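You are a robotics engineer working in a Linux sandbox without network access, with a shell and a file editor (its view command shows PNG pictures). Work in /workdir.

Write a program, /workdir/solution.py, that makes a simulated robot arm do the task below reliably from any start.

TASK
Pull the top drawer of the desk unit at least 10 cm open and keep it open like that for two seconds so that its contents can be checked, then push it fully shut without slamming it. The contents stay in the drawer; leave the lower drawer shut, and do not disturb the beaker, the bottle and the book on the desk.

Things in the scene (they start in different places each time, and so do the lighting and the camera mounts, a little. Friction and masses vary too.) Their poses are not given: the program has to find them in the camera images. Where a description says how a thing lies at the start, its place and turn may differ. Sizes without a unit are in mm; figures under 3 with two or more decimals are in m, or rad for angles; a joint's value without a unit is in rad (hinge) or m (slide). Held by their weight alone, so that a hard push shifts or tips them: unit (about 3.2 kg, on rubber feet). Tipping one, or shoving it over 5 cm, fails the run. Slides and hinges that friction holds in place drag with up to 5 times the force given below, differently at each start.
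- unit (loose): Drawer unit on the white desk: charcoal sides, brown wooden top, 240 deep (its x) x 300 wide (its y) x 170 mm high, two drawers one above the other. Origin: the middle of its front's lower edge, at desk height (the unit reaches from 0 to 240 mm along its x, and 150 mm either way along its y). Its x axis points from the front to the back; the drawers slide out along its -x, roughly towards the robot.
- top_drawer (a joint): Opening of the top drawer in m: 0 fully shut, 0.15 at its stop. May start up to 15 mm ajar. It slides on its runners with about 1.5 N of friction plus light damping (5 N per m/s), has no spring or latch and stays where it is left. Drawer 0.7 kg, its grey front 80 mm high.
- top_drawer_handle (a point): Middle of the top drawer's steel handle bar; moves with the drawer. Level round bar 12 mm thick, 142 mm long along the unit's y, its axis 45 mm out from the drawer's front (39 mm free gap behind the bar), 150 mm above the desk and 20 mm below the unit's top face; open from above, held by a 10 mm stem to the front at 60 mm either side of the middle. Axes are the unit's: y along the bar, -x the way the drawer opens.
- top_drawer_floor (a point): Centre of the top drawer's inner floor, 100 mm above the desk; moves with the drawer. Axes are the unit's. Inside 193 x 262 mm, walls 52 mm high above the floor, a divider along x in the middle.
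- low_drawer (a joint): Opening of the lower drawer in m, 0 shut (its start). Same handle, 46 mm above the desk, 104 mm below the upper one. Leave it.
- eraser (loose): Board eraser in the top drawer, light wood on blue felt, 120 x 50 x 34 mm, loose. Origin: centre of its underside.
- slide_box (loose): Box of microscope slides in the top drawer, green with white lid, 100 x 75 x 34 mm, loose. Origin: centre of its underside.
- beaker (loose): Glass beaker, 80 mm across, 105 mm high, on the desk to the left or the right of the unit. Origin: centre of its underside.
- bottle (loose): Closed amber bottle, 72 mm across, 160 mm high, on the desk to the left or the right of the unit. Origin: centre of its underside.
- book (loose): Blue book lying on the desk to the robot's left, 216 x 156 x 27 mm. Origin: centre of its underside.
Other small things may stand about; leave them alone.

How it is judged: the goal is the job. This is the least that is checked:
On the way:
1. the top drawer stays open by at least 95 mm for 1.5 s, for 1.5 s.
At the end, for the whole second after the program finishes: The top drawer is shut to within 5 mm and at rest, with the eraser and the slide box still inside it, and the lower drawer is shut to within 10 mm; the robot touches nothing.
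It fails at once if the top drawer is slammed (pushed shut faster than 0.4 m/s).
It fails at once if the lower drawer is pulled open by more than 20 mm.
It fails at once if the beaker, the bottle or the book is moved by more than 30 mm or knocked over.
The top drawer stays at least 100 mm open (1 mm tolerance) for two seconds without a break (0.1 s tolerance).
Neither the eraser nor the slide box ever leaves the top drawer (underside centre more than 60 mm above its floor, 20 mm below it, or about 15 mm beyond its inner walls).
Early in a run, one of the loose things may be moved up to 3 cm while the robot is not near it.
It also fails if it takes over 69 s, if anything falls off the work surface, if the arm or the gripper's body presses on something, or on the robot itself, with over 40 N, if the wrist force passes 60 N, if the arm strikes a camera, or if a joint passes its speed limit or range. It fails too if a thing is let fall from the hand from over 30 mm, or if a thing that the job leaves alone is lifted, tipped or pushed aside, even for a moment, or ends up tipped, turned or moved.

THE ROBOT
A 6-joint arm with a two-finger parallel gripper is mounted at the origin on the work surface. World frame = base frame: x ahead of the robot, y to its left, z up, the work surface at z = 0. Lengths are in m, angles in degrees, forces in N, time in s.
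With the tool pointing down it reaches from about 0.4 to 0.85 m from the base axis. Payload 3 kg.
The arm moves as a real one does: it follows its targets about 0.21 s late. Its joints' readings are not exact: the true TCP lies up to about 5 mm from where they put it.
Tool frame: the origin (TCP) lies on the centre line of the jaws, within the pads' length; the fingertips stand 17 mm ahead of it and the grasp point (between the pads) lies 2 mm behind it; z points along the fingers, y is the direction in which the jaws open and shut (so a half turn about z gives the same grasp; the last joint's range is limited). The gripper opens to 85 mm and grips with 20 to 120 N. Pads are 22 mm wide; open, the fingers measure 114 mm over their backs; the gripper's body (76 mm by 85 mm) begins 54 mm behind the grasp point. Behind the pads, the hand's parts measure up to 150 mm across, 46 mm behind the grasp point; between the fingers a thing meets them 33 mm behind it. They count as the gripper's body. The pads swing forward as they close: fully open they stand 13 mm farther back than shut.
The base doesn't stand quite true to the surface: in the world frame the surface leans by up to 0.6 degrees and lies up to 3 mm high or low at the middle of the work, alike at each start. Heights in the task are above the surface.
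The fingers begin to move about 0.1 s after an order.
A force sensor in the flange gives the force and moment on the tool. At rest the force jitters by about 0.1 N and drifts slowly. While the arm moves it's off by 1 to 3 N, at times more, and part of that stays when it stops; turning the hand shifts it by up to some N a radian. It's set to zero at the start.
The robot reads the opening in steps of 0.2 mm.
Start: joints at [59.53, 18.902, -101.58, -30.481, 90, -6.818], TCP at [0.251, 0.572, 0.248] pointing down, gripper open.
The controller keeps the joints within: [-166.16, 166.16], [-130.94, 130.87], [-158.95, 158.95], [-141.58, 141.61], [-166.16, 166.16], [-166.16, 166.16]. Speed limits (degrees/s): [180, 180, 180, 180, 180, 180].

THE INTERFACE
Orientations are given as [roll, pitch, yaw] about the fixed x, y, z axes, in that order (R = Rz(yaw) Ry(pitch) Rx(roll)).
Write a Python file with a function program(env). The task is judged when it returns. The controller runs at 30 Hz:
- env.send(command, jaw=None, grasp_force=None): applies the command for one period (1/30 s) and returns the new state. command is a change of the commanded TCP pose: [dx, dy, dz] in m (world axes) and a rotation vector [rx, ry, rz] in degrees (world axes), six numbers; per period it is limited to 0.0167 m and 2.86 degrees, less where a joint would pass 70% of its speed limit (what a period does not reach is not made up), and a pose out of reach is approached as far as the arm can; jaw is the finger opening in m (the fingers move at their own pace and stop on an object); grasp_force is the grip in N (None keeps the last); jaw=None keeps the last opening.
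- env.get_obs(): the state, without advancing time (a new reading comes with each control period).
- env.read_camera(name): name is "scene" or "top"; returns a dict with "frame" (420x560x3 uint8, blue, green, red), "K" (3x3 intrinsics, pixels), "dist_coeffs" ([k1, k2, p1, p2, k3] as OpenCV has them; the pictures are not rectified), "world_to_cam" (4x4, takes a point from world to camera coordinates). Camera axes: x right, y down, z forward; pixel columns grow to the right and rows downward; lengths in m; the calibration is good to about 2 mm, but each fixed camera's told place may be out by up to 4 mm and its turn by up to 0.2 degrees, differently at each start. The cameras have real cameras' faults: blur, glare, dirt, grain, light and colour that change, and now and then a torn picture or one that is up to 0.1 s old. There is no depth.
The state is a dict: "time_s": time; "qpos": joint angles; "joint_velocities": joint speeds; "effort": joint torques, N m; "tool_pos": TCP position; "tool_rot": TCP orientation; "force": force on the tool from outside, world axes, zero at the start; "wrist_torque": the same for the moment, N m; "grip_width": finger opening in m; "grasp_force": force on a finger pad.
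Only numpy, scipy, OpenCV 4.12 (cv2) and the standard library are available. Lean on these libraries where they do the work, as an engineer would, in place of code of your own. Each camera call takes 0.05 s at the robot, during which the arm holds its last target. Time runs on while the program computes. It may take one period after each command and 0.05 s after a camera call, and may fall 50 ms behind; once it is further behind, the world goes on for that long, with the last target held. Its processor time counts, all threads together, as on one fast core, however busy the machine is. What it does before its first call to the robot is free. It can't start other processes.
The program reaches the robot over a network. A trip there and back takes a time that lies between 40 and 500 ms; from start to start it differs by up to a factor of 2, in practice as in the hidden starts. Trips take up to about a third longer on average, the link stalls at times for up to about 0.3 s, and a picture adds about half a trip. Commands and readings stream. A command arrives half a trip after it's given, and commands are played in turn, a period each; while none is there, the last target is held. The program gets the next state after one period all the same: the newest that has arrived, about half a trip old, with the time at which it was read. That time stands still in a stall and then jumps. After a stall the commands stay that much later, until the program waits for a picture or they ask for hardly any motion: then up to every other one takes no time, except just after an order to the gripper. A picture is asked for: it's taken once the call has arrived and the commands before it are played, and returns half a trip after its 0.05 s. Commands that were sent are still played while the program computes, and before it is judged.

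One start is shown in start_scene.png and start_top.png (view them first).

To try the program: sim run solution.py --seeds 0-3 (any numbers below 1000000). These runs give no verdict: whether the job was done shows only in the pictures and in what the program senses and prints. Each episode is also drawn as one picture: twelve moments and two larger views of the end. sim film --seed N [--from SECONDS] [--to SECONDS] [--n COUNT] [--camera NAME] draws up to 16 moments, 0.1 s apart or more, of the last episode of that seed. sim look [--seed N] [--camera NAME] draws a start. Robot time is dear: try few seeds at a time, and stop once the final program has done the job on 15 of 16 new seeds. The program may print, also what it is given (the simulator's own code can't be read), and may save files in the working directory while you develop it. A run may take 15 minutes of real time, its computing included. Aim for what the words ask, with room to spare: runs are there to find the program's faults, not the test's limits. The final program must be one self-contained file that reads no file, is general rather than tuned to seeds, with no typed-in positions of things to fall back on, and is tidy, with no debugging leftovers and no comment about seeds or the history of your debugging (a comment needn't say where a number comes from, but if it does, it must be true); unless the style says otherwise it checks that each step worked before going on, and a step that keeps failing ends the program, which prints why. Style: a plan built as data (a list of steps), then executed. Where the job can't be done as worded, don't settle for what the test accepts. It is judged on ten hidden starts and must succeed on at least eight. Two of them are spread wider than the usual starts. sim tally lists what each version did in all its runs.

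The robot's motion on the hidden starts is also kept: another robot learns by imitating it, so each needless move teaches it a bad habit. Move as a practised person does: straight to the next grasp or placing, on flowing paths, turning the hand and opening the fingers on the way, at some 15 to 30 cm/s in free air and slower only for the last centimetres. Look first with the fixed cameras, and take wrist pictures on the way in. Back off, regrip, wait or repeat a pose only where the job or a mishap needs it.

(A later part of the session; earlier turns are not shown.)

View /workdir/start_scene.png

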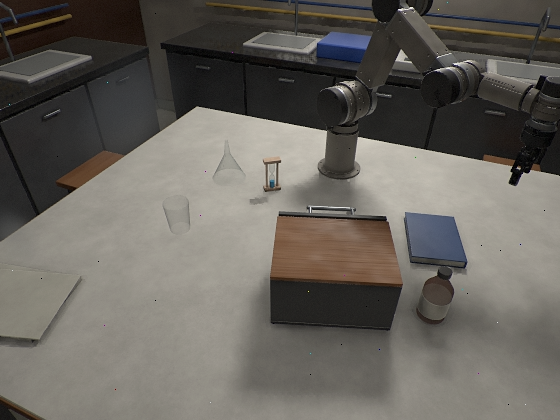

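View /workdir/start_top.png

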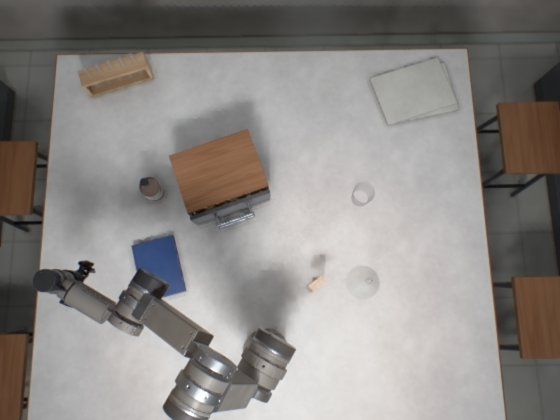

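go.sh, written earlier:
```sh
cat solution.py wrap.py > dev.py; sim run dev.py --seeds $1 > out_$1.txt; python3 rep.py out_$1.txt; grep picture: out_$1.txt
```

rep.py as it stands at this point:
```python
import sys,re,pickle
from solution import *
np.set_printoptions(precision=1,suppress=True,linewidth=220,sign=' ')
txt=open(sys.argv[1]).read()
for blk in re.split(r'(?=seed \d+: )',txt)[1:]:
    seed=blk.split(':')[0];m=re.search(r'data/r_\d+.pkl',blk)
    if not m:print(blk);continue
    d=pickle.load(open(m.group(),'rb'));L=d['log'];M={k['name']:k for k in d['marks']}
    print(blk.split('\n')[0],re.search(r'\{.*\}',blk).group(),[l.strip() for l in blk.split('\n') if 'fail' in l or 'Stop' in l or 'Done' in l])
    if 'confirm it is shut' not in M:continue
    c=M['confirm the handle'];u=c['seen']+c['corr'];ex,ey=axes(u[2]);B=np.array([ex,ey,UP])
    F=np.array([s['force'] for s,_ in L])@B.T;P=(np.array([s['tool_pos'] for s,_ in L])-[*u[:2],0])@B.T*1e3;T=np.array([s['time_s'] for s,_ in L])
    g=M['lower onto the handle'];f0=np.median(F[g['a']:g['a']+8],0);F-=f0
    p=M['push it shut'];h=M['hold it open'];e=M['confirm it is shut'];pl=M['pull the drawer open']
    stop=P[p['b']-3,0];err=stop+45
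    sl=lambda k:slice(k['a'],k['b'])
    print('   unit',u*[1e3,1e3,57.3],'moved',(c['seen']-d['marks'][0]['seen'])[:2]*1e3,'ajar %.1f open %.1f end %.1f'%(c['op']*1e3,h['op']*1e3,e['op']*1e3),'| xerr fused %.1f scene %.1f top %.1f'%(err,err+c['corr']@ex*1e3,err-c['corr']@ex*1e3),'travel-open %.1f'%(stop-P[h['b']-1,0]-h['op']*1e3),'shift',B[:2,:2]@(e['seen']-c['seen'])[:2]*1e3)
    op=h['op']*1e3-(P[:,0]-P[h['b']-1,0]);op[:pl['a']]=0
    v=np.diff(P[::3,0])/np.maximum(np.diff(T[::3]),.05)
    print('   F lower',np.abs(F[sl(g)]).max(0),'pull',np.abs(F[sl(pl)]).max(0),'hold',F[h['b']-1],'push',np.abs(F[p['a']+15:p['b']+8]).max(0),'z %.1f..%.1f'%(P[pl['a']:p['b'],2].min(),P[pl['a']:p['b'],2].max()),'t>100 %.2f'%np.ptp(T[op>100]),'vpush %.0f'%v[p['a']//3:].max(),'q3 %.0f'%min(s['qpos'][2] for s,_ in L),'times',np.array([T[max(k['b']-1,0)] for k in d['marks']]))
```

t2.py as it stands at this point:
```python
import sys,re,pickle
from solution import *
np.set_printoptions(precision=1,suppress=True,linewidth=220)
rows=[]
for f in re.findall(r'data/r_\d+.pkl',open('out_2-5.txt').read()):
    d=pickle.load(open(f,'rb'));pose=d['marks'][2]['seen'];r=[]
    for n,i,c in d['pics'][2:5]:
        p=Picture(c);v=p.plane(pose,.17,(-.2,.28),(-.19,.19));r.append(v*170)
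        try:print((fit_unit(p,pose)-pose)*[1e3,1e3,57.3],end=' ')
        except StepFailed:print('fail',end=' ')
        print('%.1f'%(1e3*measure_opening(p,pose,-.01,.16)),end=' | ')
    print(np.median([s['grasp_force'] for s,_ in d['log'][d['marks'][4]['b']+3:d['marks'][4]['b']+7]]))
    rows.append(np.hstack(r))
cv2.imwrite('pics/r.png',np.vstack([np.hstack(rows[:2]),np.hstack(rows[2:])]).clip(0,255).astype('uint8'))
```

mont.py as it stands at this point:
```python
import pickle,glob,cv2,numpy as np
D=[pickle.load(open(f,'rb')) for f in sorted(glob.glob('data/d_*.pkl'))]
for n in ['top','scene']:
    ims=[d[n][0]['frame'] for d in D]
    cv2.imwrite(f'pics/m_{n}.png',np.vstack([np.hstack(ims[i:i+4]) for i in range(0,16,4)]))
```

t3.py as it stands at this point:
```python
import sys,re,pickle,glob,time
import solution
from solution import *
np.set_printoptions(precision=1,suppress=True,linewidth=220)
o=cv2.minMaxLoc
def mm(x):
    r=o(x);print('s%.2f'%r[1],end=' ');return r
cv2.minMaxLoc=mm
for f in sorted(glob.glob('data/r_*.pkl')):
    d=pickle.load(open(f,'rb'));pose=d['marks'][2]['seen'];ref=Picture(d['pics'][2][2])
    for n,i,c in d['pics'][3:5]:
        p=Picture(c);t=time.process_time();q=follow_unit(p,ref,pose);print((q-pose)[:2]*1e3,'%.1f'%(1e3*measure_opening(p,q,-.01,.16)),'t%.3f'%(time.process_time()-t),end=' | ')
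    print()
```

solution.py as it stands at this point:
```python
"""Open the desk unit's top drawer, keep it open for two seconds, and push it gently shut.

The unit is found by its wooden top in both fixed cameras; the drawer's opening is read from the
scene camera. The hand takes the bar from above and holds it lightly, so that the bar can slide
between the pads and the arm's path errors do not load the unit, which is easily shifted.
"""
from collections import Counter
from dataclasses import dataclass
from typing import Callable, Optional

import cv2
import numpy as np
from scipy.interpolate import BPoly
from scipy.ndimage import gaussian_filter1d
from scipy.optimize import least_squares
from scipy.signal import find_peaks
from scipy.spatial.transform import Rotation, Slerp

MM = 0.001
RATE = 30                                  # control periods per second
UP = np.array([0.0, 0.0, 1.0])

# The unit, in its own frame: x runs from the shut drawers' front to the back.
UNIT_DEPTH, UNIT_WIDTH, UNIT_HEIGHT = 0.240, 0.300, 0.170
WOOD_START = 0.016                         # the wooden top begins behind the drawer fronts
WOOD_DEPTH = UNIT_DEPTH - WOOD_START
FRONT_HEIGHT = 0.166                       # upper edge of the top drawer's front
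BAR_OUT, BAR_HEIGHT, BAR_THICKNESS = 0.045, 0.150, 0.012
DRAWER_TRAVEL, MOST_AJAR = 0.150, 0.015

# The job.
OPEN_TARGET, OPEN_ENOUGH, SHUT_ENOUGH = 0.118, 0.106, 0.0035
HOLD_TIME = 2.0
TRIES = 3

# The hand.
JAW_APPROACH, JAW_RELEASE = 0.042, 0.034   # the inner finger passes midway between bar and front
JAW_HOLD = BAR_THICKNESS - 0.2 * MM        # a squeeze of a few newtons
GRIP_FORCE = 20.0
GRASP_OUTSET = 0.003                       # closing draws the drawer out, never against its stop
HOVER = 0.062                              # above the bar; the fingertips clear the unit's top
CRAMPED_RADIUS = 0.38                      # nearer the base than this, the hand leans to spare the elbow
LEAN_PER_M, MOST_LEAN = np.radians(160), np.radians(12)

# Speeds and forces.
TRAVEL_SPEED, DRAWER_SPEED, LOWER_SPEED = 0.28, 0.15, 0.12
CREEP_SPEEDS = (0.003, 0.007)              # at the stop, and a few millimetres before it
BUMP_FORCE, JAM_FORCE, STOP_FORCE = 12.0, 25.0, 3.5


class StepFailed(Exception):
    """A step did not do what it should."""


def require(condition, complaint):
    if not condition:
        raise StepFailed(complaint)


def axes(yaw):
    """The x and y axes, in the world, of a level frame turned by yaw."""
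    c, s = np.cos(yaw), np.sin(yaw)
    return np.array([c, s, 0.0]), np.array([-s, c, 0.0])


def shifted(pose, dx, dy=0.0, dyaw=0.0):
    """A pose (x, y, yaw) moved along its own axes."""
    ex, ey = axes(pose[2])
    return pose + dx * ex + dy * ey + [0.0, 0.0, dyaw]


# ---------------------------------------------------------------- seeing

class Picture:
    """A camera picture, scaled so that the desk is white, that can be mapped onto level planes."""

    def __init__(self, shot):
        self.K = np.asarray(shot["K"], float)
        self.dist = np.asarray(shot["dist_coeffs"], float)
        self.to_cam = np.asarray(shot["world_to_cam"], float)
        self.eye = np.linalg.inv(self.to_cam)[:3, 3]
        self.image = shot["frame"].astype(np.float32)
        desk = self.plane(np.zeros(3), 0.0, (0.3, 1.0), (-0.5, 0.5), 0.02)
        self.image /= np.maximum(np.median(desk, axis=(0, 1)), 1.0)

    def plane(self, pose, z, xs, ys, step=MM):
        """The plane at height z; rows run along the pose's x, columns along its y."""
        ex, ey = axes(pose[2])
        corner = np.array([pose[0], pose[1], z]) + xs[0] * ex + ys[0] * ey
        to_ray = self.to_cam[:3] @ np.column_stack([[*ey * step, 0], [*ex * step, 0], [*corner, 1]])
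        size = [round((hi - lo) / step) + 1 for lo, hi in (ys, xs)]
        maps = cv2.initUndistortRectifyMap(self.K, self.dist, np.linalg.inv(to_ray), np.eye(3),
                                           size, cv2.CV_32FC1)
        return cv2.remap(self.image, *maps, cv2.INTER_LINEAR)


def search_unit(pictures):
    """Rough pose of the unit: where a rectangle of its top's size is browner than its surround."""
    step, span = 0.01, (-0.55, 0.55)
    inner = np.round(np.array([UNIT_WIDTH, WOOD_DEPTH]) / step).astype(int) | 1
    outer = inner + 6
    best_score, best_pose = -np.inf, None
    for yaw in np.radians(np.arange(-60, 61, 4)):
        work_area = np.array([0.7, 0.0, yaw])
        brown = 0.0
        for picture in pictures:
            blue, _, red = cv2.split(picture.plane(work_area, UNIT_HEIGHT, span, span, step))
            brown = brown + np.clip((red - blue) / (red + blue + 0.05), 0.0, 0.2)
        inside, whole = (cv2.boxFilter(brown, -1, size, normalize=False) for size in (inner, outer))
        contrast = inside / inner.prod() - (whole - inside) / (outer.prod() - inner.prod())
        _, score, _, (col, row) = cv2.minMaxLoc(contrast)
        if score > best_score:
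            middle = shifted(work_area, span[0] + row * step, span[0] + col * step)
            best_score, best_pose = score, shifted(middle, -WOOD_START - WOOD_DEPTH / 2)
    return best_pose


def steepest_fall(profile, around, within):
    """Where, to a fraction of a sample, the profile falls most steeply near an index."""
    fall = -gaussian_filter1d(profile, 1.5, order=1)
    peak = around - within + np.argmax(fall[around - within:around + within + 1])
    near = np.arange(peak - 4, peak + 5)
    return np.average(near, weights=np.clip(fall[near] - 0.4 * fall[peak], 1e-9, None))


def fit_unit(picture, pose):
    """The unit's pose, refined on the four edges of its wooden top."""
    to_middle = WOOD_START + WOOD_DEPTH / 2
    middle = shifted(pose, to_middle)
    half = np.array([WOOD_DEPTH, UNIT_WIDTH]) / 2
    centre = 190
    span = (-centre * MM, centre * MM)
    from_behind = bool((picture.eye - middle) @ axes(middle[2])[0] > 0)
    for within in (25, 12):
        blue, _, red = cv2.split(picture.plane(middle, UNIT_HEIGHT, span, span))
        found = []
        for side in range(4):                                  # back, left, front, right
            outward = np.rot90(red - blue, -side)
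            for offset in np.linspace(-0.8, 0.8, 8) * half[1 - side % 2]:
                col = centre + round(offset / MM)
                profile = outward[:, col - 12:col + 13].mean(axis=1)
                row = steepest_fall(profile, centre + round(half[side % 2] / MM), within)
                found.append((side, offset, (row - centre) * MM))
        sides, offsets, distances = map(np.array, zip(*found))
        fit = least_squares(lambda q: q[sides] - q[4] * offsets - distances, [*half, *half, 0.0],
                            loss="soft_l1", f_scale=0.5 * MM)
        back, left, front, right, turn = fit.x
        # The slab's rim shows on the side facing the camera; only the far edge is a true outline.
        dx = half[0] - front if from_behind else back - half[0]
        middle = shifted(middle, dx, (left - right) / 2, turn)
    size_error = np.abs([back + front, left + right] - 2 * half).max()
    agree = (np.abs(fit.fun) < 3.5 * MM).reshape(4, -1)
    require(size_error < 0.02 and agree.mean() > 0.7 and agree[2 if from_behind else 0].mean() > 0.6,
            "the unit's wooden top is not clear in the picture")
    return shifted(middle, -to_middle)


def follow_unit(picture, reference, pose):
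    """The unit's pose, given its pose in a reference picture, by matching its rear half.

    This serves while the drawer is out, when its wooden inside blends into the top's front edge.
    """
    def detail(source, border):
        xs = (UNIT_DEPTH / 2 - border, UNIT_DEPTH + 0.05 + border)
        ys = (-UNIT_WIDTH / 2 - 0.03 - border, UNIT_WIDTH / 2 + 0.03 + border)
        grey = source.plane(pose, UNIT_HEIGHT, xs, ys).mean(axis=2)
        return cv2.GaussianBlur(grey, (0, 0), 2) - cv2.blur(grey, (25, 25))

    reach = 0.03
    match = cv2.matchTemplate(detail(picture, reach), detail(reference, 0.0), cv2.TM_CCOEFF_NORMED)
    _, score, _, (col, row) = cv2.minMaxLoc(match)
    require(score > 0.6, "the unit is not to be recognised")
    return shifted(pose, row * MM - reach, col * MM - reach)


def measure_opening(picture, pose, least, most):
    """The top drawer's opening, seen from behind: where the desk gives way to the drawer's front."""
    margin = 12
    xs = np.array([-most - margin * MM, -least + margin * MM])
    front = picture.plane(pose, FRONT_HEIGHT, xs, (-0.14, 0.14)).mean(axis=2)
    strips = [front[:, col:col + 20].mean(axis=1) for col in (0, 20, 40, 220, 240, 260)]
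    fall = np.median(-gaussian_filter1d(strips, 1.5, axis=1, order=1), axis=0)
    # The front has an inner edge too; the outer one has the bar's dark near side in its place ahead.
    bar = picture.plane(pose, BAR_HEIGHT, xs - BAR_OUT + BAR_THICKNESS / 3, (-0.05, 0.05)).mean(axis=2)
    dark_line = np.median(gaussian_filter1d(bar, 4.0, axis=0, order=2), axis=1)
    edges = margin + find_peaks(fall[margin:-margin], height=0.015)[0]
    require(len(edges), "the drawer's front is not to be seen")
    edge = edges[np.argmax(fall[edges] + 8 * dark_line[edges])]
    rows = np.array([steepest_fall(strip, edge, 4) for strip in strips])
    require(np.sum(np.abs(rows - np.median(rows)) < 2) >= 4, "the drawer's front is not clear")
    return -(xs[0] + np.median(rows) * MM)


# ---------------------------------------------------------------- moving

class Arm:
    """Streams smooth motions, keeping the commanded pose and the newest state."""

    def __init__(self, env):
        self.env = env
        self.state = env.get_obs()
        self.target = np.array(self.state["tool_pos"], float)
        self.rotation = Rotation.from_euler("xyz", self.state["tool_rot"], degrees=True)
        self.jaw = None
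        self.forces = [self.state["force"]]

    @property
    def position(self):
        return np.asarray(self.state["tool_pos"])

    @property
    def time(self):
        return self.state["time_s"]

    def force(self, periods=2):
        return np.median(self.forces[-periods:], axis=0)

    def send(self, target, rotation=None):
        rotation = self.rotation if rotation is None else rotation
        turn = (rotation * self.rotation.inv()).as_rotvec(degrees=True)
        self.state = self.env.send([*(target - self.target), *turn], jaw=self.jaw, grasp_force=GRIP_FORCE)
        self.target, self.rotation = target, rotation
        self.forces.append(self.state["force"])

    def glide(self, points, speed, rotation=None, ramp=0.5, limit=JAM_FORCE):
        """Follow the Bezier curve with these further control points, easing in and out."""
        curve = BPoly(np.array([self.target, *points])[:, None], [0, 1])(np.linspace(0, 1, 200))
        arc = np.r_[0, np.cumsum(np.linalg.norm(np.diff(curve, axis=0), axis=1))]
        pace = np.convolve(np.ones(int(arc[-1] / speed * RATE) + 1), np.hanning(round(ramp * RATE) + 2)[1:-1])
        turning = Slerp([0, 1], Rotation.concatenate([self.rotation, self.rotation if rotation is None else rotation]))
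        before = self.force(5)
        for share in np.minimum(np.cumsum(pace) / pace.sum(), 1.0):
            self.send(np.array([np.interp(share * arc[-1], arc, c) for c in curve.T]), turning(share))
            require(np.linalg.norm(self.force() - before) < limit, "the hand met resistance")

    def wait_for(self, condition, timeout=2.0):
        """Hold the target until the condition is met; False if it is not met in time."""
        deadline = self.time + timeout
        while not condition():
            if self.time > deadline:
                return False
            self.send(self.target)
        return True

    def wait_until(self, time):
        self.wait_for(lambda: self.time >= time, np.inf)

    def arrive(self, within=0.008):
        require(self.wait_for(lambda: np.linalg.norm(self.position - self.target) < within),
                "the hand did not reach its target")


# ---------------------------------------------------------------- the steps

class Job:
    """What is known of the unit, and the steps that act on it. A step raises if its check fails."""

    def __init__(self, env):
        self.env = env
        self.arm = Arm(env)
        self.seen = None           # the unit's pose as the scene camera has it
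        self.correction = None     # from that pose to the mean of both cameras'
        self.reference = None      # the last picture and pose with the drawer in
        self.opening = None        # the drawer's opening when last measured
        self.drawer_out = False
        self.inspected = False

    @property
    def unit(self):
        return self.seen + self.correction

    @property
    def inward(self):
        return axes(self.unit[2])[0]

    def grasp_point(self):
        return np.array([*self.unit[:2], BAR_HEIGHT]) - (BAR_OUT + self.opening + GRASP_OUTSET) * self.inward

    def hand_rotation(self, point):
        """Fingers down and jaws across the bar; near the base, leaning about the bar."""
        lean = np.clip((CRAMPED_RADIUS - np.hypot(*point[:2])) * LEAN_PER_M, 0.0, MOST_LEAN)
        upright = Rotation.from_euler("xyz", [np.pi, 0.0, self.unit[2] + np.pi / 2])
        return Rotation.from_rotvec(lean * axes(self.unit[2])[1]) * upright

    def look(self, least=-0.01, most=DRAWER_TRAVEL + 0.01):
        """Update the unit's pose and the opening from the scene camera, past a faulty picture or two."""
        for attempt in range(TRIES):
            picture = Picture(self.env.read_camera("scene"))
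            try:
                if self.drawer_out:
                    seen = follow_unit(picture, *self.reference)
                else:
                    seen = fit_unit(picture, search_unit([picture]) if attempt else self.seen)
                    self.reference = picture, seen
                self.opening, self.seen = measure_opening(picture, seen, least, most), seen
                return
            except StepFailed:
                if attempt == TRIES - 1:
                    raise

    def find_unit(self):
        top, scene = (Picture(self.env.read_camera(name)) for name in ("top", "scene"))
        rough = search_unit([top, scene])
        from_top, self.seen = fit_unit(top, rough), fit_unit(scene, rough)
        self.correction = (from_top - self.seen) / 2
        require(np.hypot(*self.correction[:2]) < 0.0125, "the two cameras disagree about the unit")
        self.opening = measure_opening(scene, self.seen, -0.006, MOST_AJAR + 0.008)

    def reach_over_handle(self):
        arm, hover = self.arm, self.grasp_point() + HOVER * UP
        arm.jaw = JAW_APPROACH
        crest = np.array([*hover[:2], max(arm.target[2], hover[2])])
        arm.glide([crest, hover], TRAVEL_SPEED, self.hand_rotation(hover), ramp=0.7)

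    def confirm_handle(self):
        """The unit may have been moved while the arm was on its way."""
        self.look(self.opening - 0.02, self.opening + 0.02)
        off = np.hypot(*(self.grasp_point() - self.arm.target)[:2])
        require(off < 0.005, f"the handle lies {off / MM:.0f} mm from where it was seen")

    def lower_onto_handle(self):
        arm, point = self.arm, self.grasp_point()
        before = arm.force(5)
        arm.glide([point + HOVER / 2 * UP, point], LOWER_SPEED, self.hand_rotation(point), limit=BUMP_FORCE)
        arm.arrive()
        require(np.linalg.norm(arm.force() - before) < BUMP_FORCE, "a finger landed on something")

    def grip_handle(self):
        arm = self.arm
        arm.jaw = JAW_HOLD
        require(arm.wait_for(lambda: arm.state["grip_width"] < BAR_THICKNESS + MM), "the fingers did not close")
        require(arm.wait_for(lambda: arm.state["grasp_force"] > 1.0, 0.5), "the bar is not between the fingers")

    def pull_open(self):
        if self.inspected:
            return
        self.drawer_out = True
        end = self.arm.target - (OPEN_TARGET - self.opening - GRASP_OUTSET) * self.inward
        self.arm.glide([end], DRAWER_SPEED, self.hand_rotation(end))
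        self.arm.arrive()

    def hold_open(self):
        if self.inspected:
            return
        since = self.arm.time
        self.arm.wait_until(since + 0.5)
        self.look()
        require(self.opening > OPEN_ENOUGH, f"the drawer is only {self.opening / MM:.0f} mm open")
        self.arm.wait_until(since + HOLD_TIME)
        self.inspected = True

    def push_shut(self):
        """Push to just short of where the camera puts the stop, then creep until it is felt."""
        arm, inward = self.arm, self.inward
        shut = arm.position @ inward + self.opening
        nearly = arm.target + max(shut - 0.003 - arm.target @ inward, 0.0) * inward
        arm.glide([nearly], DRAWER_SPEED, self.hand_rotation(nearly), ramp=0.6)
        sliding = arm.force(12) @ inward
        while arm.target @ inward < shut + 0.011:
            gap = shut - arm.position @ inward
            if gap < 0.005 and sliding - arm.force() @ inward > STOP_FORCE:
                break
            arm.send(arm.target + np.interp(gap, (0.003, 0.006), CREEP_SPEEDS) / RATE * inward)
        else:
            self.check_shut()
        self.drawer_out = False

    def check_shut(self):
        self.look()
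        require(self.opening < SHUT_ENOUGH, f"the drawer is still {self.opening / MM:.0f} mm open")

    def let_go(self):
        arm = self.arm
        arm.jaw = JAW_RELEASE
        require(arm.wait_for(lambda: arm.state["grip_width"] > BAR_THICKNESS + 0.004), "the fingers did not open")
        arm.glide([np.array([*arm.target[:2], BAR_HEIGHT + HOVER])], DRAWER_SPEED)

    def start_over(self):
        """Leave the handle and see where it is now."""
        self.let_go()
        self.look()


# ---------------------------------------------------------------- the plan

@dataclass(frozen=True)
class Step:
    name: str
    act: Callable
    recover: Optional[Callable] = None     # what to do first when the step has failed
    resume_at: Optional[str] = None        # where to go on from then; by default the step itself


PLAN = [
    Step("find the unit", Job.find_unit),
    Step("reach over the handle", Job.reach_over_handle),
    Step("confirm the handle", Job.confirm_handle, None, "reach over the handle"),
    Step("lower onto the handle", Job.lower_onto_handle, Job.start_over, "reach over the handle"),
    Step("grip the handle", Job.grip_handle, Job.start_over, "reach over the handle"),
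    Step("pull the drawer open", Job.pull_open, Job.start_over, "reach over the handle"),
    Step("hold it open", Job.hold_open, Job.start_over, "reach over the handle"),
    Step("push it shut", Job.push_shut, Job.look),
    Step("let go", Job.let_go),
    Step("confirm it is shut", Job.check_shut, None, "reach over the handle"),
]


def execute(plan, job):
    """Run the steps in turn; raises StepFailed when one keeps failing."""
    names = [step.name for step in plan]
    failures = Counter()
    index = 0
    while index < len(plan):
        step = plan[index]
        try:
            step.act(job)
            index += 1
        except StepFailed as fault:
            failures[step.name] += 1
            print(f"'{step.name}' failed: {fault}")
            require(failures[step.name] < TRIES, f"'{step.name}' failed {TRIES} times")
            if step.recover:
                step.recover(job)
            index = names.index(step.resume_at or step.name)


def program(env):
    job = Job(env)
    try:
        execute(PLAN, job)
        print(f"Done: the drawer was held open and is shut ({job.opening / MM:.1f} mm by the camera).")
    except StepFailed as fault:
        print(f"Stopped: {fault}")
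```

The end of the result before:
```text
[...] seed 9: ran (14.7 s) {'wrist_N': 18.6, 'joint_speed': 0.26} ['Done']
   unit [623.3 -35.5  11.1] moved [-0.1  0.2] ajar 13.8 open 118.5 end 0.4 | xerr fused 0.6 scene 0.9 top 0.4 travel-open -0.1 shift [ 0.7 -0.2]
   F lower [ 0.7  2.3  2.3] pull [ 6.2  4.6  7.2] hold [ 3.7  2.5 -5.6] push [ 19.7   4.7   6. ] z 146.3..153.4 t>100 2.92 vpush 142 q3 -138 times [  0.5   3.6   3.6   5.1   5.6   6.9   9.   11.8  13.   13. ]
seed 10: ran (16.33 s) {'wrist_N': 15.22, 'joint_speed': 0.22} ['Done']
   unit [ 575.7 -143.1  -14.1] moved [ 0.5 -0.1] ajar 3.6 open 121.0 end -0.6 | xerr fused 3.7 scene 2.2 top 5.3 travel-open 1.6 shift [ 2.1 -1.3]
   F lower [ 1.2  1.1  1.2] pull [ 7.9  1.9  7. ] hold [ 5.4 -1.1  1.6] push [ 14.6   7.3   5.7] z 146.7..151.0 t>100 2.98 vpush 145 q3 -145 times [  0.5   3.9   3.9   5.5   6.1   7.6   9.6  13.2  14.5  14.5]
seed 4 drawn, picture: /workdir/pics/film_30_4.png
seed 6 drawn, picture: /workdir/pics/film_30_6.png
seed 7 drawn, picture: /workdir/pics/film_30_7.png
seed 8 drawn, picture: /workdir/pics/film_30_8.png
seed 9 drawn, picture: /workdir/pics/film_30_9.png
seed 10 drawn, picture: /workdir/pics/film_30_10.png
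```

```bash
cd /workdir; cat > t4.py <<'E'
import sys,re,pickle
from solution import *
txt=''.join(open(a).read() for a in sys.argv[1:]);tiles=[]
for blk in re.split(r'(?=seed \d+: )',txt)[1:]:
    d=pickle.load(open(re.search(r'data/r_\d+.pkl',blk).group(),'rb'));L=d['log'];M={k['name']:k for k in d['marks']}
    if 'push it shut' not in M:continue
    c=M['confirm the handle'];u=c['seen']+c['corr'];ex,ey=axes(u[2]);B=np.array([ex,ey,UP])
    F=np.array([s['force'] for s,_ in L])@B.T;P=np.array([s['tool_pos'] for s,_ in L])@ex*1e3;C=np.array([c for s,c in L])@ex*1e3
    G=np.array([s['grasp_force'] for s,_ in L])
    g=M['lower onto the handle'];F-=np.median(F[g['a']:g['a']+8],0);p=M['push it shut'];sh=P[p['a']-1]+M['hold it open']['op']*1e3
    t=np.full((400,720,3),255,'uint8');sl=slice(p['a'],p['b']+20)
    for y in range(-20,20,5):cv2.line(t,(0,160-y*10),(720,160-y*10),(200,200,200) if y else (0,0,0))
    cv2.line(t,((p['b']-p['a'])*4,0),((p['b']-p['a'])*4,400),(0,0,0))
    for v,col in((F[sl,0],(0,0,255)),(F[sl,1],(0,180,0)),(F[sl,2],(255,0,0)),(P[sl]-sh,(0,0,0)),(C[sl]-sh,(150,150,150)),(G[sl],(255,0,255))):
        cv2.polylines(t,[np.c_[np.arange(len(v))*4,160-v*10].astype('int32')],False,col,1,cv2.LINE_AA)
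    cv2.putText(t,blk[:8],(5,20),0,.7,(0,0,0));tiles.append(t)
while len(tiles)%3:tiles.append(t*0)
cv2.imwrite('pics/r.png',np.vstack([np.hstack(tiles[i:i+3]) for i in range(0,len(tiles),3)]))
E
python3 t4.py out_4,6,7,8,9,10.txt out_2-5.txt
```

View /workdir/pics/r.png

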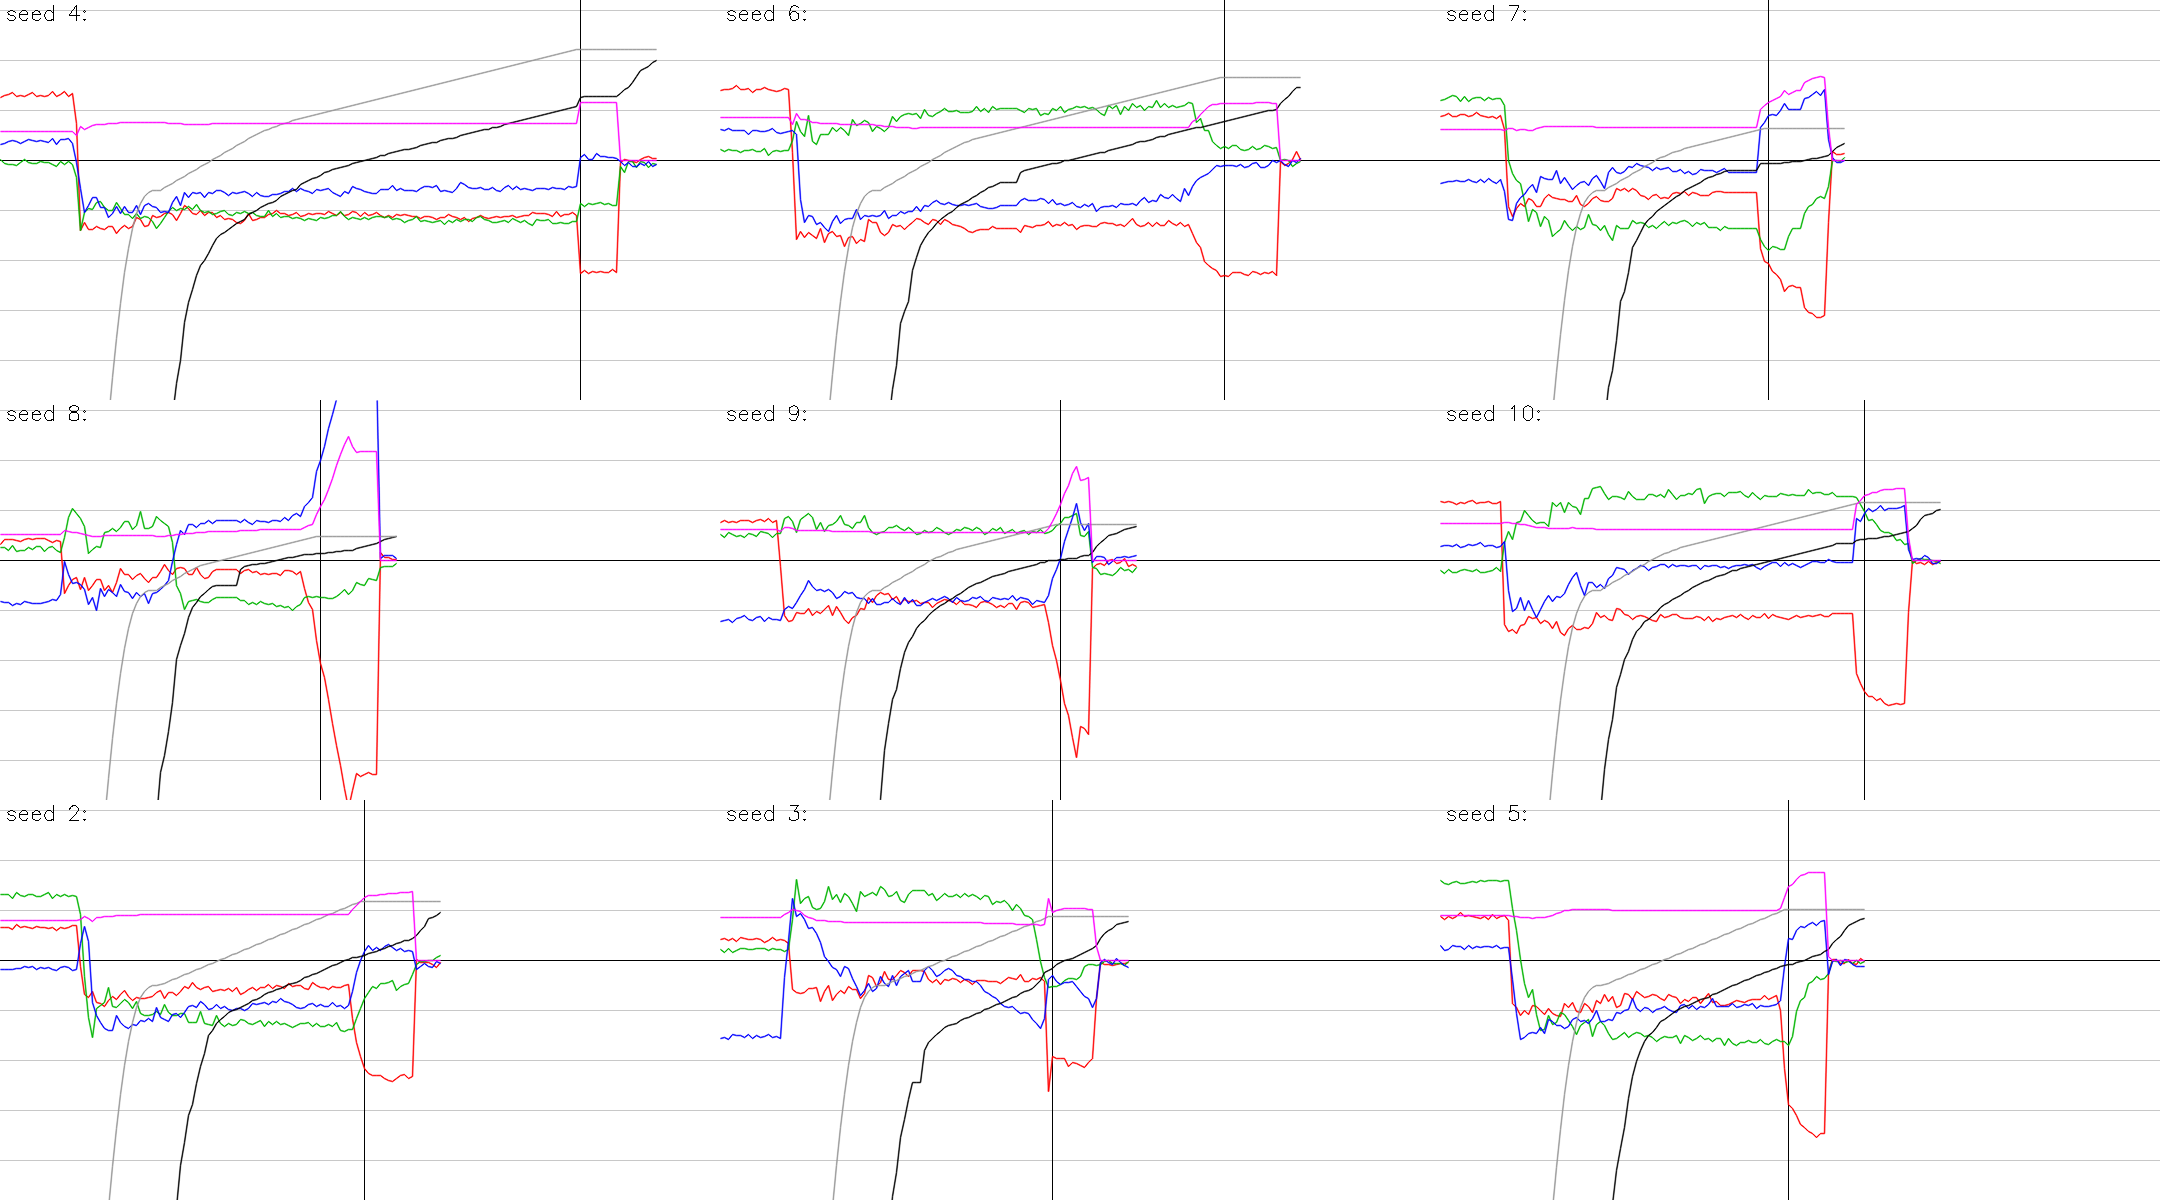

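```bash
cd /workdir; cat > probe_tail.py <<'E'

def program(env):
    job=Job(env);execute(PLAN[:5],job);arm=job.arm
    def probe(sign,n,tag):
        home=arm.target.copy();f0=arm.force(3)
        for i in range(n):
            arm.send(arm.target+sign*UP*.0002)
            if arm.force()[2]-f0[2]>14 or (sign>0 and arm.state['grasp_force']<.3):print('EVENT');break
        print(tag,'z %.1f'%(arm.position[2]*1e3),(arm.force()-f0).round(1),arm.state['grasp_force'])
        arm.glide([home],.05,limit=99);arm.wait_until(arm.time+.6)
    probe(-1,110,'down upright')
    arm.glide([arm.target],.05,Rotation.from_rotvec(np.radians(10)*axes(job.unit[2])[1])*arm.rotation,ramp=1,limit=99);arm.wait_until(arm.time+.6)
    probe(-1,110,'down lean10')
    arm.glide([arm.target],.05,job.hand_rotation(arm.target),ramp=1,limit=99);arm.wait_until(arm.time+.6)
    home=arm.target.copy()
    for i in range(130):
        arm.send(arm.target+UP*.0002)
        if arm.state['grasp_force']<.3:break
    print('up: contact lost at z %.1f'%(arm.position[2]*1e3))
    job.let_go()
    # free-air check of the most cramped pose
    for R in (.33,.30):
        p=np.array([R*.97,R*.243,.22]);arm.glide([p],.2,job.hand_rotation(p));p=p-[0,0,.07];arm.glide([p],.08);arm.wait_until(arm.time+.7)
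        print(R,(arm.position-p).round(4),arm.state['qpos'].round(0),arm.state['effort'].round(1),arm.force().round(1))
E
cat solution.py probe_tail.py > probe.py; sim run probe.py --seeds 7,9
```

```text
seed 7: ran (31.73 s)
  peaks (forces smoothed over 0.04 s; joint_speed as a share of its limit): {'wrist_N': 19.97, 'joint_speed': 0.36}
  printed:
    down upright z 131.0 [ 2.1 -0.4  2.5] 2.8951128758490086
    EVENT
    down lean10 z 139.8 [-2.9  1.1 14. ] 4.562771357595921
    up: contact lost at z 171.0
    0.33 [0.0001 0.0001 0.0006] [   0.  -14. -153.  -41.   92.  -79.] [ 15.8  18.2   3.1 -13.1   1.7   0.9] [0.1 0.3 0.1]
    0.3 [0.0002 0.0002 0.0007] [  -2.  -21. -153.  -30.   92.  -81.] [-15.5  21.3   4.6 -13.    1.1  -1.1] [-0.2  0.9  0.3]
seed 9: ran (32.38 s)
  peaks (forces smoothed over 0.04 s; joint_speed as a share of its limit): {'wrist_N': 28.83, 'joint_speed': 0.36}
  printed:
    down upright z 131.0 [1.8 0.8 3.4] 1.736746083770413
    EVENT
    down lean10 z 139.2 [-1.1  5.4 14.3] 4.76979486644268
    up: contact lost at z 171.9
    0.33 [0.0001 0.0003 0.0006] [   2.  -14. -152.  -41.   89.  -99.] [ 16.   17.8   3.1 -13.1  -1.6   1.6] [ 0.1  1.9 -0.4]
    0.3 [0.0002 0.0002 0.0007] [   1.  -20. -152.  -30.   88. -100.] [-15.5  20.9   4.5 -13.   -1.5  -1.1] [ 0.1  1.9 -0.3]
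seed 7 drawn, picture: /workdir/pics/film_32_7.png
seed 9 drawn, picture: /workdir/pics/film_32_9.png
2 run
```

```bash
cd /workdir; python3 - <<'E'
s=open('solution.py').read()
def rep(a,b):
    global s
    assert s.count(a)==1,a
    s=s.replace(a,b)
rep('JAW_APPROACH, JAW_RELEASE = 0.042, 0.034 ','JAW_APPROACH, JAW_RELEASE = 0.045, 0.034 ')
rep('GRASP_OUTSET = 0.003 ','GRASP_OUTSET = 0.002 ')
rep('''HOVER = 0.062                              # above the bar; the fingertips clear the unit's top
''','''GRASP_HEIGHT = BAR_HEIGHT + 0.005          # the bar starts low on the pads
SINK = 0.010                               # the hand sinks this much as it pushes, so as not to lift the unit
HOVER_HEIGHT = UNIT_HEIGHT + 0.042         # the fingertips clear the unit's top
''')
rep('OPEN_TARGET, OPEN_ENOUGH, SHUT_ENOUGH = 0.118,','OPEN_TARGET, OPEN_ENOUGH, SHUT_ENOUGH = 0.117,')
rep('''    def grasp_point(self):
        return np.array([*self.unit[:2], BAR_HEIGHT]) - ''','''    def over_bar(self, height):
        return np.array([*self.unit[:2], height]) - ''')
rep('self.grasp_point() + HOVER * UP','self.over_bar(HOVER_HEIGHT)')
rep('''        crest = np.array([*hover[:2], max(arm.target[2], hover[2])])
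''','''        crest = self.over_bar(max(arm.target[2], HOVER_HEIGHT))
''')
rep('off = np.hypot(*(self.grasp_point() - self.arm.target)[:2])','off = np.linalg.norm(self.over_bar(HOVER_HEIGHT) - self.arm.target)')
rep('''        arm, point = self.arm, self.grasp_point()
        before = arm.force(5)
        arm.glide([point + HOVER / 2 * UP, point], LOWER_SPEED, self.hand_rotation(point), limit=BUMP_FORCE)
        arm.arrive()
        require(np.linalg.norm(arm.force() - before) < BUMP_FORCE, "a finger landed on something")
''','''        arm, point = self.arm, self.over_bar(GRASP_HEIGHT)
        arm.tare()
        arm.glide([self.over_bar(HOVER_HEIGHT), point], LOWER_SPEED, self.hand_rotation(point), limit=BUMP_FORCE)
        arm.arrive()
        require(np.linalg.norm(arm.force()) < BUMP_FORCE, "a finger landed on something")
''')
rep('''        self.forces = [self.state["force"]]
''','''        self.forces = [self.state["force"]]
        self.force_zero = np.zeros(3)
''')
rep('''        return np.median(self.forces[-periods:], axis=0)
''','''        return np.median(self.forces[-periods:], axis=0) - self.force_zero

    def tare(self):
        self.force_zero = self.force_zero + self.force(8)
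''')
rep('''        before = self.force(5)
''','')
rep('self.force() - before) < limit','self.force()) < limit')
rep('''        nearly = arm.target + max(shut - 0.003 - arm.target @ inward, 0.0) * inward
        arm.glide([nearly], DRAWER_SPEED, self.hand_rotation(nearly), ramp=0.6)
''','''        stroke = max(shut - 0.0015 - arm.target @ inward, 0.0) * inward
        sink = (GRASP_HEIGHT - SINK - arm.target[2]) * UP
        nearly = arm.target + stroke + sink
        arm.glide([arm.target + 0.15 * stroke + 0.7 * sink, nearly], DRAWER_SPEED, self.hand_rotation(nearly), ramp=0.6)
''')
rep('shut + 0.011','shut + 0.014')
rep('(0.003, 0.006), CREEP','(0.002, 0.005), CREEP')
rep('CREEP_SPEEDS = (0.003, 0.007)','CREEP_SPEEDS = (0.004, 0.007)')
rep('BAR_HEIGHT + HOVER])','HOVER_HEIGHT])')
open('solution.py','w').write(s)
s=open('rep.py').read()
s=s.replace("'travel-open","'graspErr %.1f'%(h['op']*1e3-OPEN_TARGET*1e3),'holdshift',B[:2,:2]@(h['seen']-c['seen'])[:2]*1e3,'travel-open")
open('rep.py','w').write(s)
E
bash go.sh 3,4,6,8; python3 t4.py out_3,4,6,8.txt
```

View /workdir/pics/r.png

```text
seed 3: ran (15.23 s) {'wrist_N': 11.85, 'joint_speed': 0.27} ['Done']
   unit [507.4 -40.4   3.3] moved [-0.   0.1] ajar 7.8 open 119.5 end 0.5 | xerr fused 3.1 scene 1.5 top 4.8 graspErr 2.5 holdshift [ 0.  0.] travel-open 0.3 shift [ 3.3  0.5]
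   F lower [ 1.2  1.2  0.9] pull [ 3.9  3.9  6.2] hold [ 2.4  5.  -0.5] push [ 11.9   6.2   5.4] z 144.8..155.9 t>100 3.10 vpush 146 q3 -152 times [  0.7   3.7   3.7   5.3   5.9   7.4   9.4  12.   13.4  13.4]
seed 4: ran (16.26 s) {'wrist_N': 25.67, 'joint_speed': 0.19} ['Done']
   unit [595.7 108.4 -17. ] moved [ 0.9  0.2] ajar 1.8 open 120.0 end 0.2 | xerr fused 9.3 scene 10.9 top 7.7 graspErr 3.0 holdshift [ 0.  0.] travel-open 4.7 shift [ 6.5  0. ]
   F lower [ 1.5  1.2  1.6] pull [ 8.7  5.2  6.4] hold [ 6.6  1.4  0.2] push [ 20.7   6.4  17.9] z 145.3..156.0 t>100 3.09 vpush 143 q3 -138 times [  0.7   3.3   3.3   5.2   5.8   7.4   9.4  13.   14.4  14.4]
seed 6: ran (15.78 s) {'wrist_N': 21.96, 'joint_speed': 0.23} ['Done']
   unit [589.7 -65.4  -4.9] moved [-0.3  0.1] ajar 7.4 open 119.4 end -0.0 | xerr fused 2.9 scene 0.0 top 5.7 graspErr 2.4 holdshift [ 0.  0.] travel-open 0.4 shift [ 2.5 -0.2]
   F lower [ 1.5  1.1  1.3] pull [ 9.   2.3  7.1] hold [ 6.8  0.9  2.8] push [ 16.8   6.6  14.3] z 144.9..155.9 t>100 3.03 vpush 148 q3 -144 times [  0.7   3.9   3.9   5.8   6.3   7.8   9.9  12.4  13.8  13.8]
seed 8: ran (14.69 s) {'wrist_N': 29.04, 'joint_speed': 0.27} ['Done']
   unit [ 556.5   59.    11.4] moved [-0.1 -0.1] ajar 2.2 open 116.6 end 0.6 | xerr fused -1.0 scene -5.3 top 3.4 graspErr -0.4 holdshift [ 0.  0.] travel-open -0.7 shift [ 2.1 -0.1]
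   F lower [ 1.2  1.1  1.8] pull [ 4.6  3.5  6. ] hold [ 1.9  0.7 -3.9] push [ 22.7   6.4  18.4] z 145.6..156.1 t>100 2.87 vpush 150 q3 -150 times [  0.7   3.4   3.4   5.2   5.7   7.1   9.1  11.3  12.8  12.8]
seed 3 drawn, picture: /workdir/pics/film_36_3.png
seed 4 drawn, picture: /workdir/pics/film_36_4.png
seed 6 drawn, picture: /workdir/pics/film_36_6.png
seed 8 drawn, picture: /workdir/pics/film_36_8.png
```

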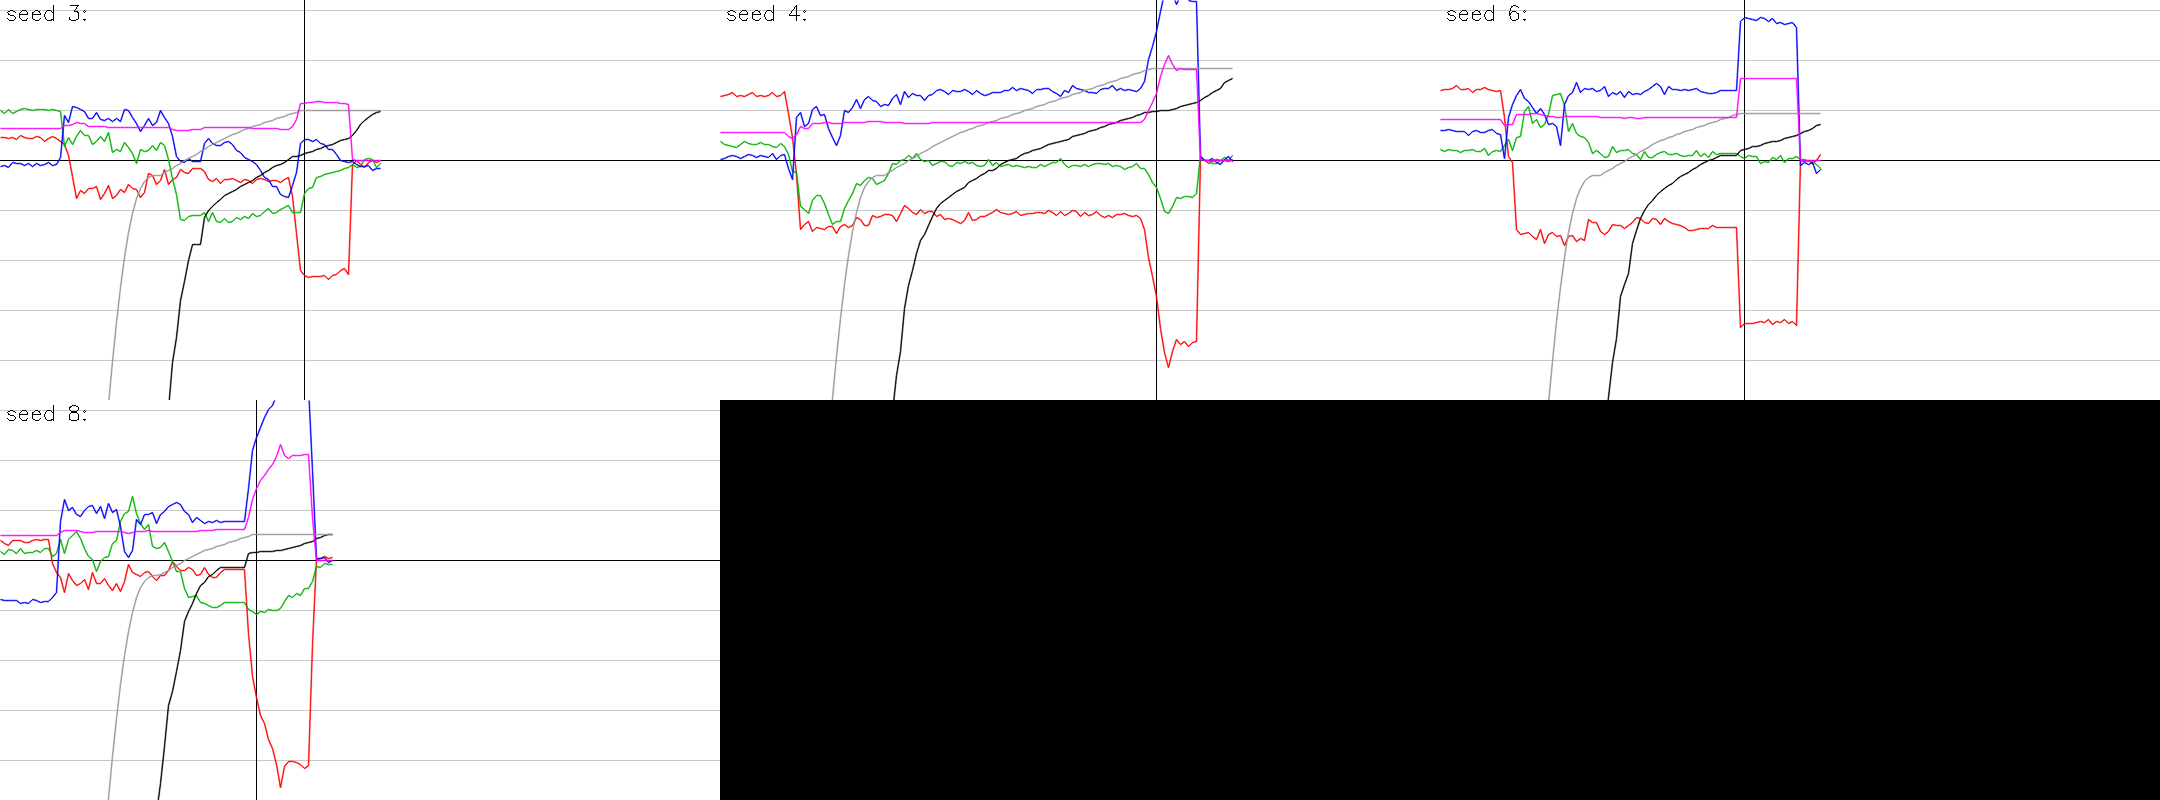

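```bash
cd /workdir; python3 - <<'E'
s=open('solution.py').read()
def rep(a,b):
    global s
    assert s.count(a)==1,a
    s=s.replace(a,b)
a=s.index('    def look(self');b=s.index('    def reach_over_handle')
s=s[:a]+'''    def look(self, expected=None):
        """Update the unit's pose and the opening from the scene camera, past a faulty picture or two."""
        anywhere = (-0.01, DRAWER_TRAVEL + 0.01)
        for attempt in range(TRIES):
            picture = Picture(self.env.read_camera("scene"))
            window = anywhere if attempt or expected is None else (expected - 0.018, expected + 0.018)
            try:
                seen = follow_unit(picture, *self.reference) if self.drawer_out else self.refit(picture)
                self.opening, self.seen = measure_opening(picture, seen, *window), seen
                return
            except StepFailed:
                if attempt == TRIES - 1:
                    raise

    def refit(self, picture):
        """The unit's pose, sought first where it was, then all over the desk."""
        try:
            seen = fit_unit(picture, self.seen)
        except StepFailed:
            seen = fit_unit(picture, search_unit([picture]))
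        self.reference = picture, seen
        return seen

    def holding(self):
        return self.arm.state["grasp_force"] > 1.0

    def find_unit(self):
        top, scene = (Picture(self.env.read_camera(name)) for name in ("top", "scene"))
        rough = search_unit([top, scene])
        self.seen = fit_unit(scene, rough)
        self.opening = measure_opening(scene, self.seen, -0.006, MOST_AJAR + 0.008)
        try:
            from_top = fit_unit(top, rough)
            require(np.hypot(*(from_top - self.seen)[:2]) < 0.025, "the two cameras disagree about the unit")
            self.correction = (from_top - self.seen) / 2
        except StepFailed:
            if not self.top_failed:
                self.top_failed = True
                raise
            print("The top camera is of no use; going by the scene camera alone.")

'''+s[b:]
rep('''        self.seen = None           # the unit's pose as the scene camera has it
        self.correction = None     # from that pose to the mean of both cameras'
        self.reference = None      # the last picture and pose with the drawer in
        self.opening = None        # the drawer's opening when last measured
        self.drawer_out = False
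        self.inspected = False
''','''        self.seen = None                   # the unit's pose as the scene camera has it
        self.correction = np.zeros(3)      # from that pose to the mean of both cameras'
        self.reference = None              # the last picture and pose with the drawer in
        self.opening = None                # the drawer's opening as last known
        self.top_failed = False
        self.drawer_out = False
        self.inspected = False
''')
rep('self.look(self.opening - 0.02, self.opening + 0.02)','self.look(expected=self.opening)')
rep('arm.wait_for(lambda: arm.state["grasp_force"] > 1.0, 0.5)','arm.wait_for(self.holding, 0.5)')
rep('''        self.arm.glide([end], DRAWER_SPEED, self.hand_rotation(end))
        self.arm.arrive()
''','''        self.arm.glide([end], DRAWER_SPEED, self.hand_rotation(end))
        self.arm.arrive()
        require(self.arm.wait_for(self.holding, 0.3), "the bar slipped out of the fingers")
        self.opening = OPEN_TARGET
''')
rep('''        self.look()
        require(self.opening > OPEN_ENOUGH''','''        self.look(expected=self.opening)
        require(self.opening > OPEN_ENOUGH''')
rep('''    def check_shut(self):
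        self.look()''','''    def check_shut(self):
        self.look(expected=0.010)''')
rep('Step("hold it open", Job.hold_open, Job.start_over, "reach over the handle")','Step("hold it open", Job.hold_open, None, "pull the drawer open")')
rep('''        turning = Slerp([0, 1], Rotation.concatenate([self.rotation, self.rotation if rotation is None else rotation]))
''','''        rotation = self.rotation if rotation is None else rotation
        turning = Slerp([0, 1], Rotation.concatenate([self.rotation, rotation]))
''')
rep('''        arm.glide([arm.target + 0.15 * stroke + 0.7 * sink, nearly], DRAWER_SPEED, self.hand_rotation(nearly), ramp=0.6)
''','''        early = arm.target + 0.15 * stroke + 0.7 * sink
        arm.glide([early, nearly], DRAWER_SPEED, self.hand_rotation(nearly), ramp=0.6)
''')
open('solution.py','w').write(s)
E
cat > t5.py <<'E'
import pickle,glob
from solution import *
rng=np.random.default_rng(0);bad=0;n=0;fail=0;fb=0;worst=0
S=[(pickle.load(open(f,'rb'))['scene'][0]) for f in sorted(glob.glob('data/d_*.pkl'))]+[pickle.load(open(f,'rb'))['pics'][2][2] for f in sorted(glob.glob('data/r_*.pkl'))[:10]]
for c in S:
    p=Picture(c);t=fit_unit(p,search_unit([p]));t=fit_unit(p,t)
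    for k in range(24):
        a=rng.uniform(0,6.3);r=rng.uniform(.01,.033);st=t+[r*np.cos(a),r*np.sin(a),rng.uniform(-.15,.15)*(k%2)];n+=1
        try:q=fit_unit(p,st)
        except StepFailed:fb+=1;continue
        e=abs((q-t)@axes(t[2])[0]);worst=max(worst,e)
        if e>.002 or abs(q[2]-t[2])>.015 or np.hypot(*(q-t)[:2])>.006:bad+=1;print('bad',((st-t)*[1e3,1e3,57]).round(1),((q-t)*[1e3,1e3,57]).round(1))
print(n,'fallback to search',fb,'bad',bad,worst)
E
python3 t5.py
cat > inj.py <<'E'

_f=Job.find_unit;_h=Job.hold_open
def find(j):_f(j);j.seen=j.seen+[-.022,.02,.05]
cnt=[0]
def push(j):
    cnt[0]+=1
    if cnt[0]>1:return Job.push_shut(j)
    e=j.arm.target+(j.opening-.008)*j.inward;j.arm.glide([e],.15,j.hand_rotation(e));j.arm.arrive(.005);j.drawer_out=False
pc=[0]
def pull(j):
    pc[0]+=1
    if pc[0]==1:j.opening+=.025
    Job.pull_open(j)
for i,a in((0,find),(5,pull),(7,push)):PLAN[i]=Step(PLAN[i].name,a,PLAN[i].recover,PLAN[i].resume_at)
E
cat solution.py inj.py > devinj.py; sim run devinj.py --seeds 11
```

```text
bad [13.4 26.7  0.7] [ 4.3 11.8 -0.4]
bad [19.3 15.1  7.3] [ 9.4 26.5 -0.5]
bad [  9.5 -18.8  -4.6] [  4.1 -12.4  -0.1]
bad [ 10.4 -29.5   0. ] [  4.3 -13.2   0.1]
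bad [-26.8  13.9  -7.1] [-0.4  1.6 -1. ]
bad [10.8 30.5  2.9] [ 2.6 24.7  0. ]
bad [30.2 -4.9  7.9] [ 3.7 -2.7  0.7]
bad [-4.8 31.2  0. ] [-2.5 12.6 -0.1]
bad [-12.8  26.4   7.9] [-1.8 33.   0.1]
bad [ -2.9 -31.4  -1.8] [ -5.6 -36.1  -0.2]
bad [-12.  -30.5  -7. ] [ -7.9 -38.5  -0.3]
624 fallback to search 22 bad 11 0.00416763458399129
seed 11: ran (21.62 s)
  peaks (forces smoothed over 0.04 s; joint_speed as a share of its limit): {'wrist_N': 29.28, 'joint_speed': 0.21}
  printed:
    'confirm the handle' failed: the handle lies 29 mm from where it was seen
    'hold it open' failed: the drawer is only 99 mm open
    'push it shut' failed: the hand did not reach its target
    Done: the drawer was held open and is shut (-0.4 mm by the camera).
seed 11 drawn, picture: /workdir/pics/film_37_11.png
1 run
```

```bash
cd /workdir; python3 - <<'E'
s=open('solution.py').read()
def rep(a,b):
    global s
    assert s.count(a)==1,a
    s=s.replace(a,b)
rep('''            seen = fit_unit(picture, self.seen)
        except''','''            seen = fit_unit(picture, self.seen)
            require(np.hypot(*(seen - self.seen)[:2]) < 0.008, "the unit has moved")
        except''')
rep('''    def arrive(self, within=0.008):
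        require(self.wait_for(lambda: np.linalg.norm(self.position - self.target) < within),''','''    def arrive(self):
        require(self.wait_for(lambda: np.linalg.norm(self.position - self.target) < ARRIVED),''')
rep('''BUMP_FORCE, JAM''','''ARRIVED = 0.011                            # the arm can come to rest some millimetres off its target
BUMP_FORCE, JAM''')
rep('# Speeds and forces.','# The arm.')
open('solution.py','w').write(s)
s=open('t5.py').read()
s=s.replace("try:q=fit_unit(p,st)\n        except StepFailed:fb+=1;continue","j=Job.__new__(Job);j.seen=st;q=j.refit(p)")
open('t5.py','w').write(s)
E
python3 t5.py; sed -i 's/arrive(.005)/arrive()/; s/j.opening-.008/j.opening-.004/' inj.py; cat solution.py inj.py > devinj.py; sim run devinj.py --seeds 12
```

```text
bad [ -2.9 -31.4  -1.8] [ -5.6 -36.1  -0.2]
624 fallback to search 0 bad 1 0.00035035700419316934
seed 12: ran (24.66 s)
  peaks (forces smoothed over 0.04 s; joint_speed as a share of its limit): {'wrist_N': 18.8, 'joint_speed': 0.23}
  printed:
    'confirm the handle' failed: the handle lies 28 mm from where it was seen
    'hold it open' failed: the drawer is only 92 mm open
    'confirm it is shut' failed: the drawer is still 5 mm open
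    Done: the drawer was held open and is shut (-0.2 mm by the camera).
seed 12 drawn, picture: /workdir/pics/film_38_12.png
1 run
```

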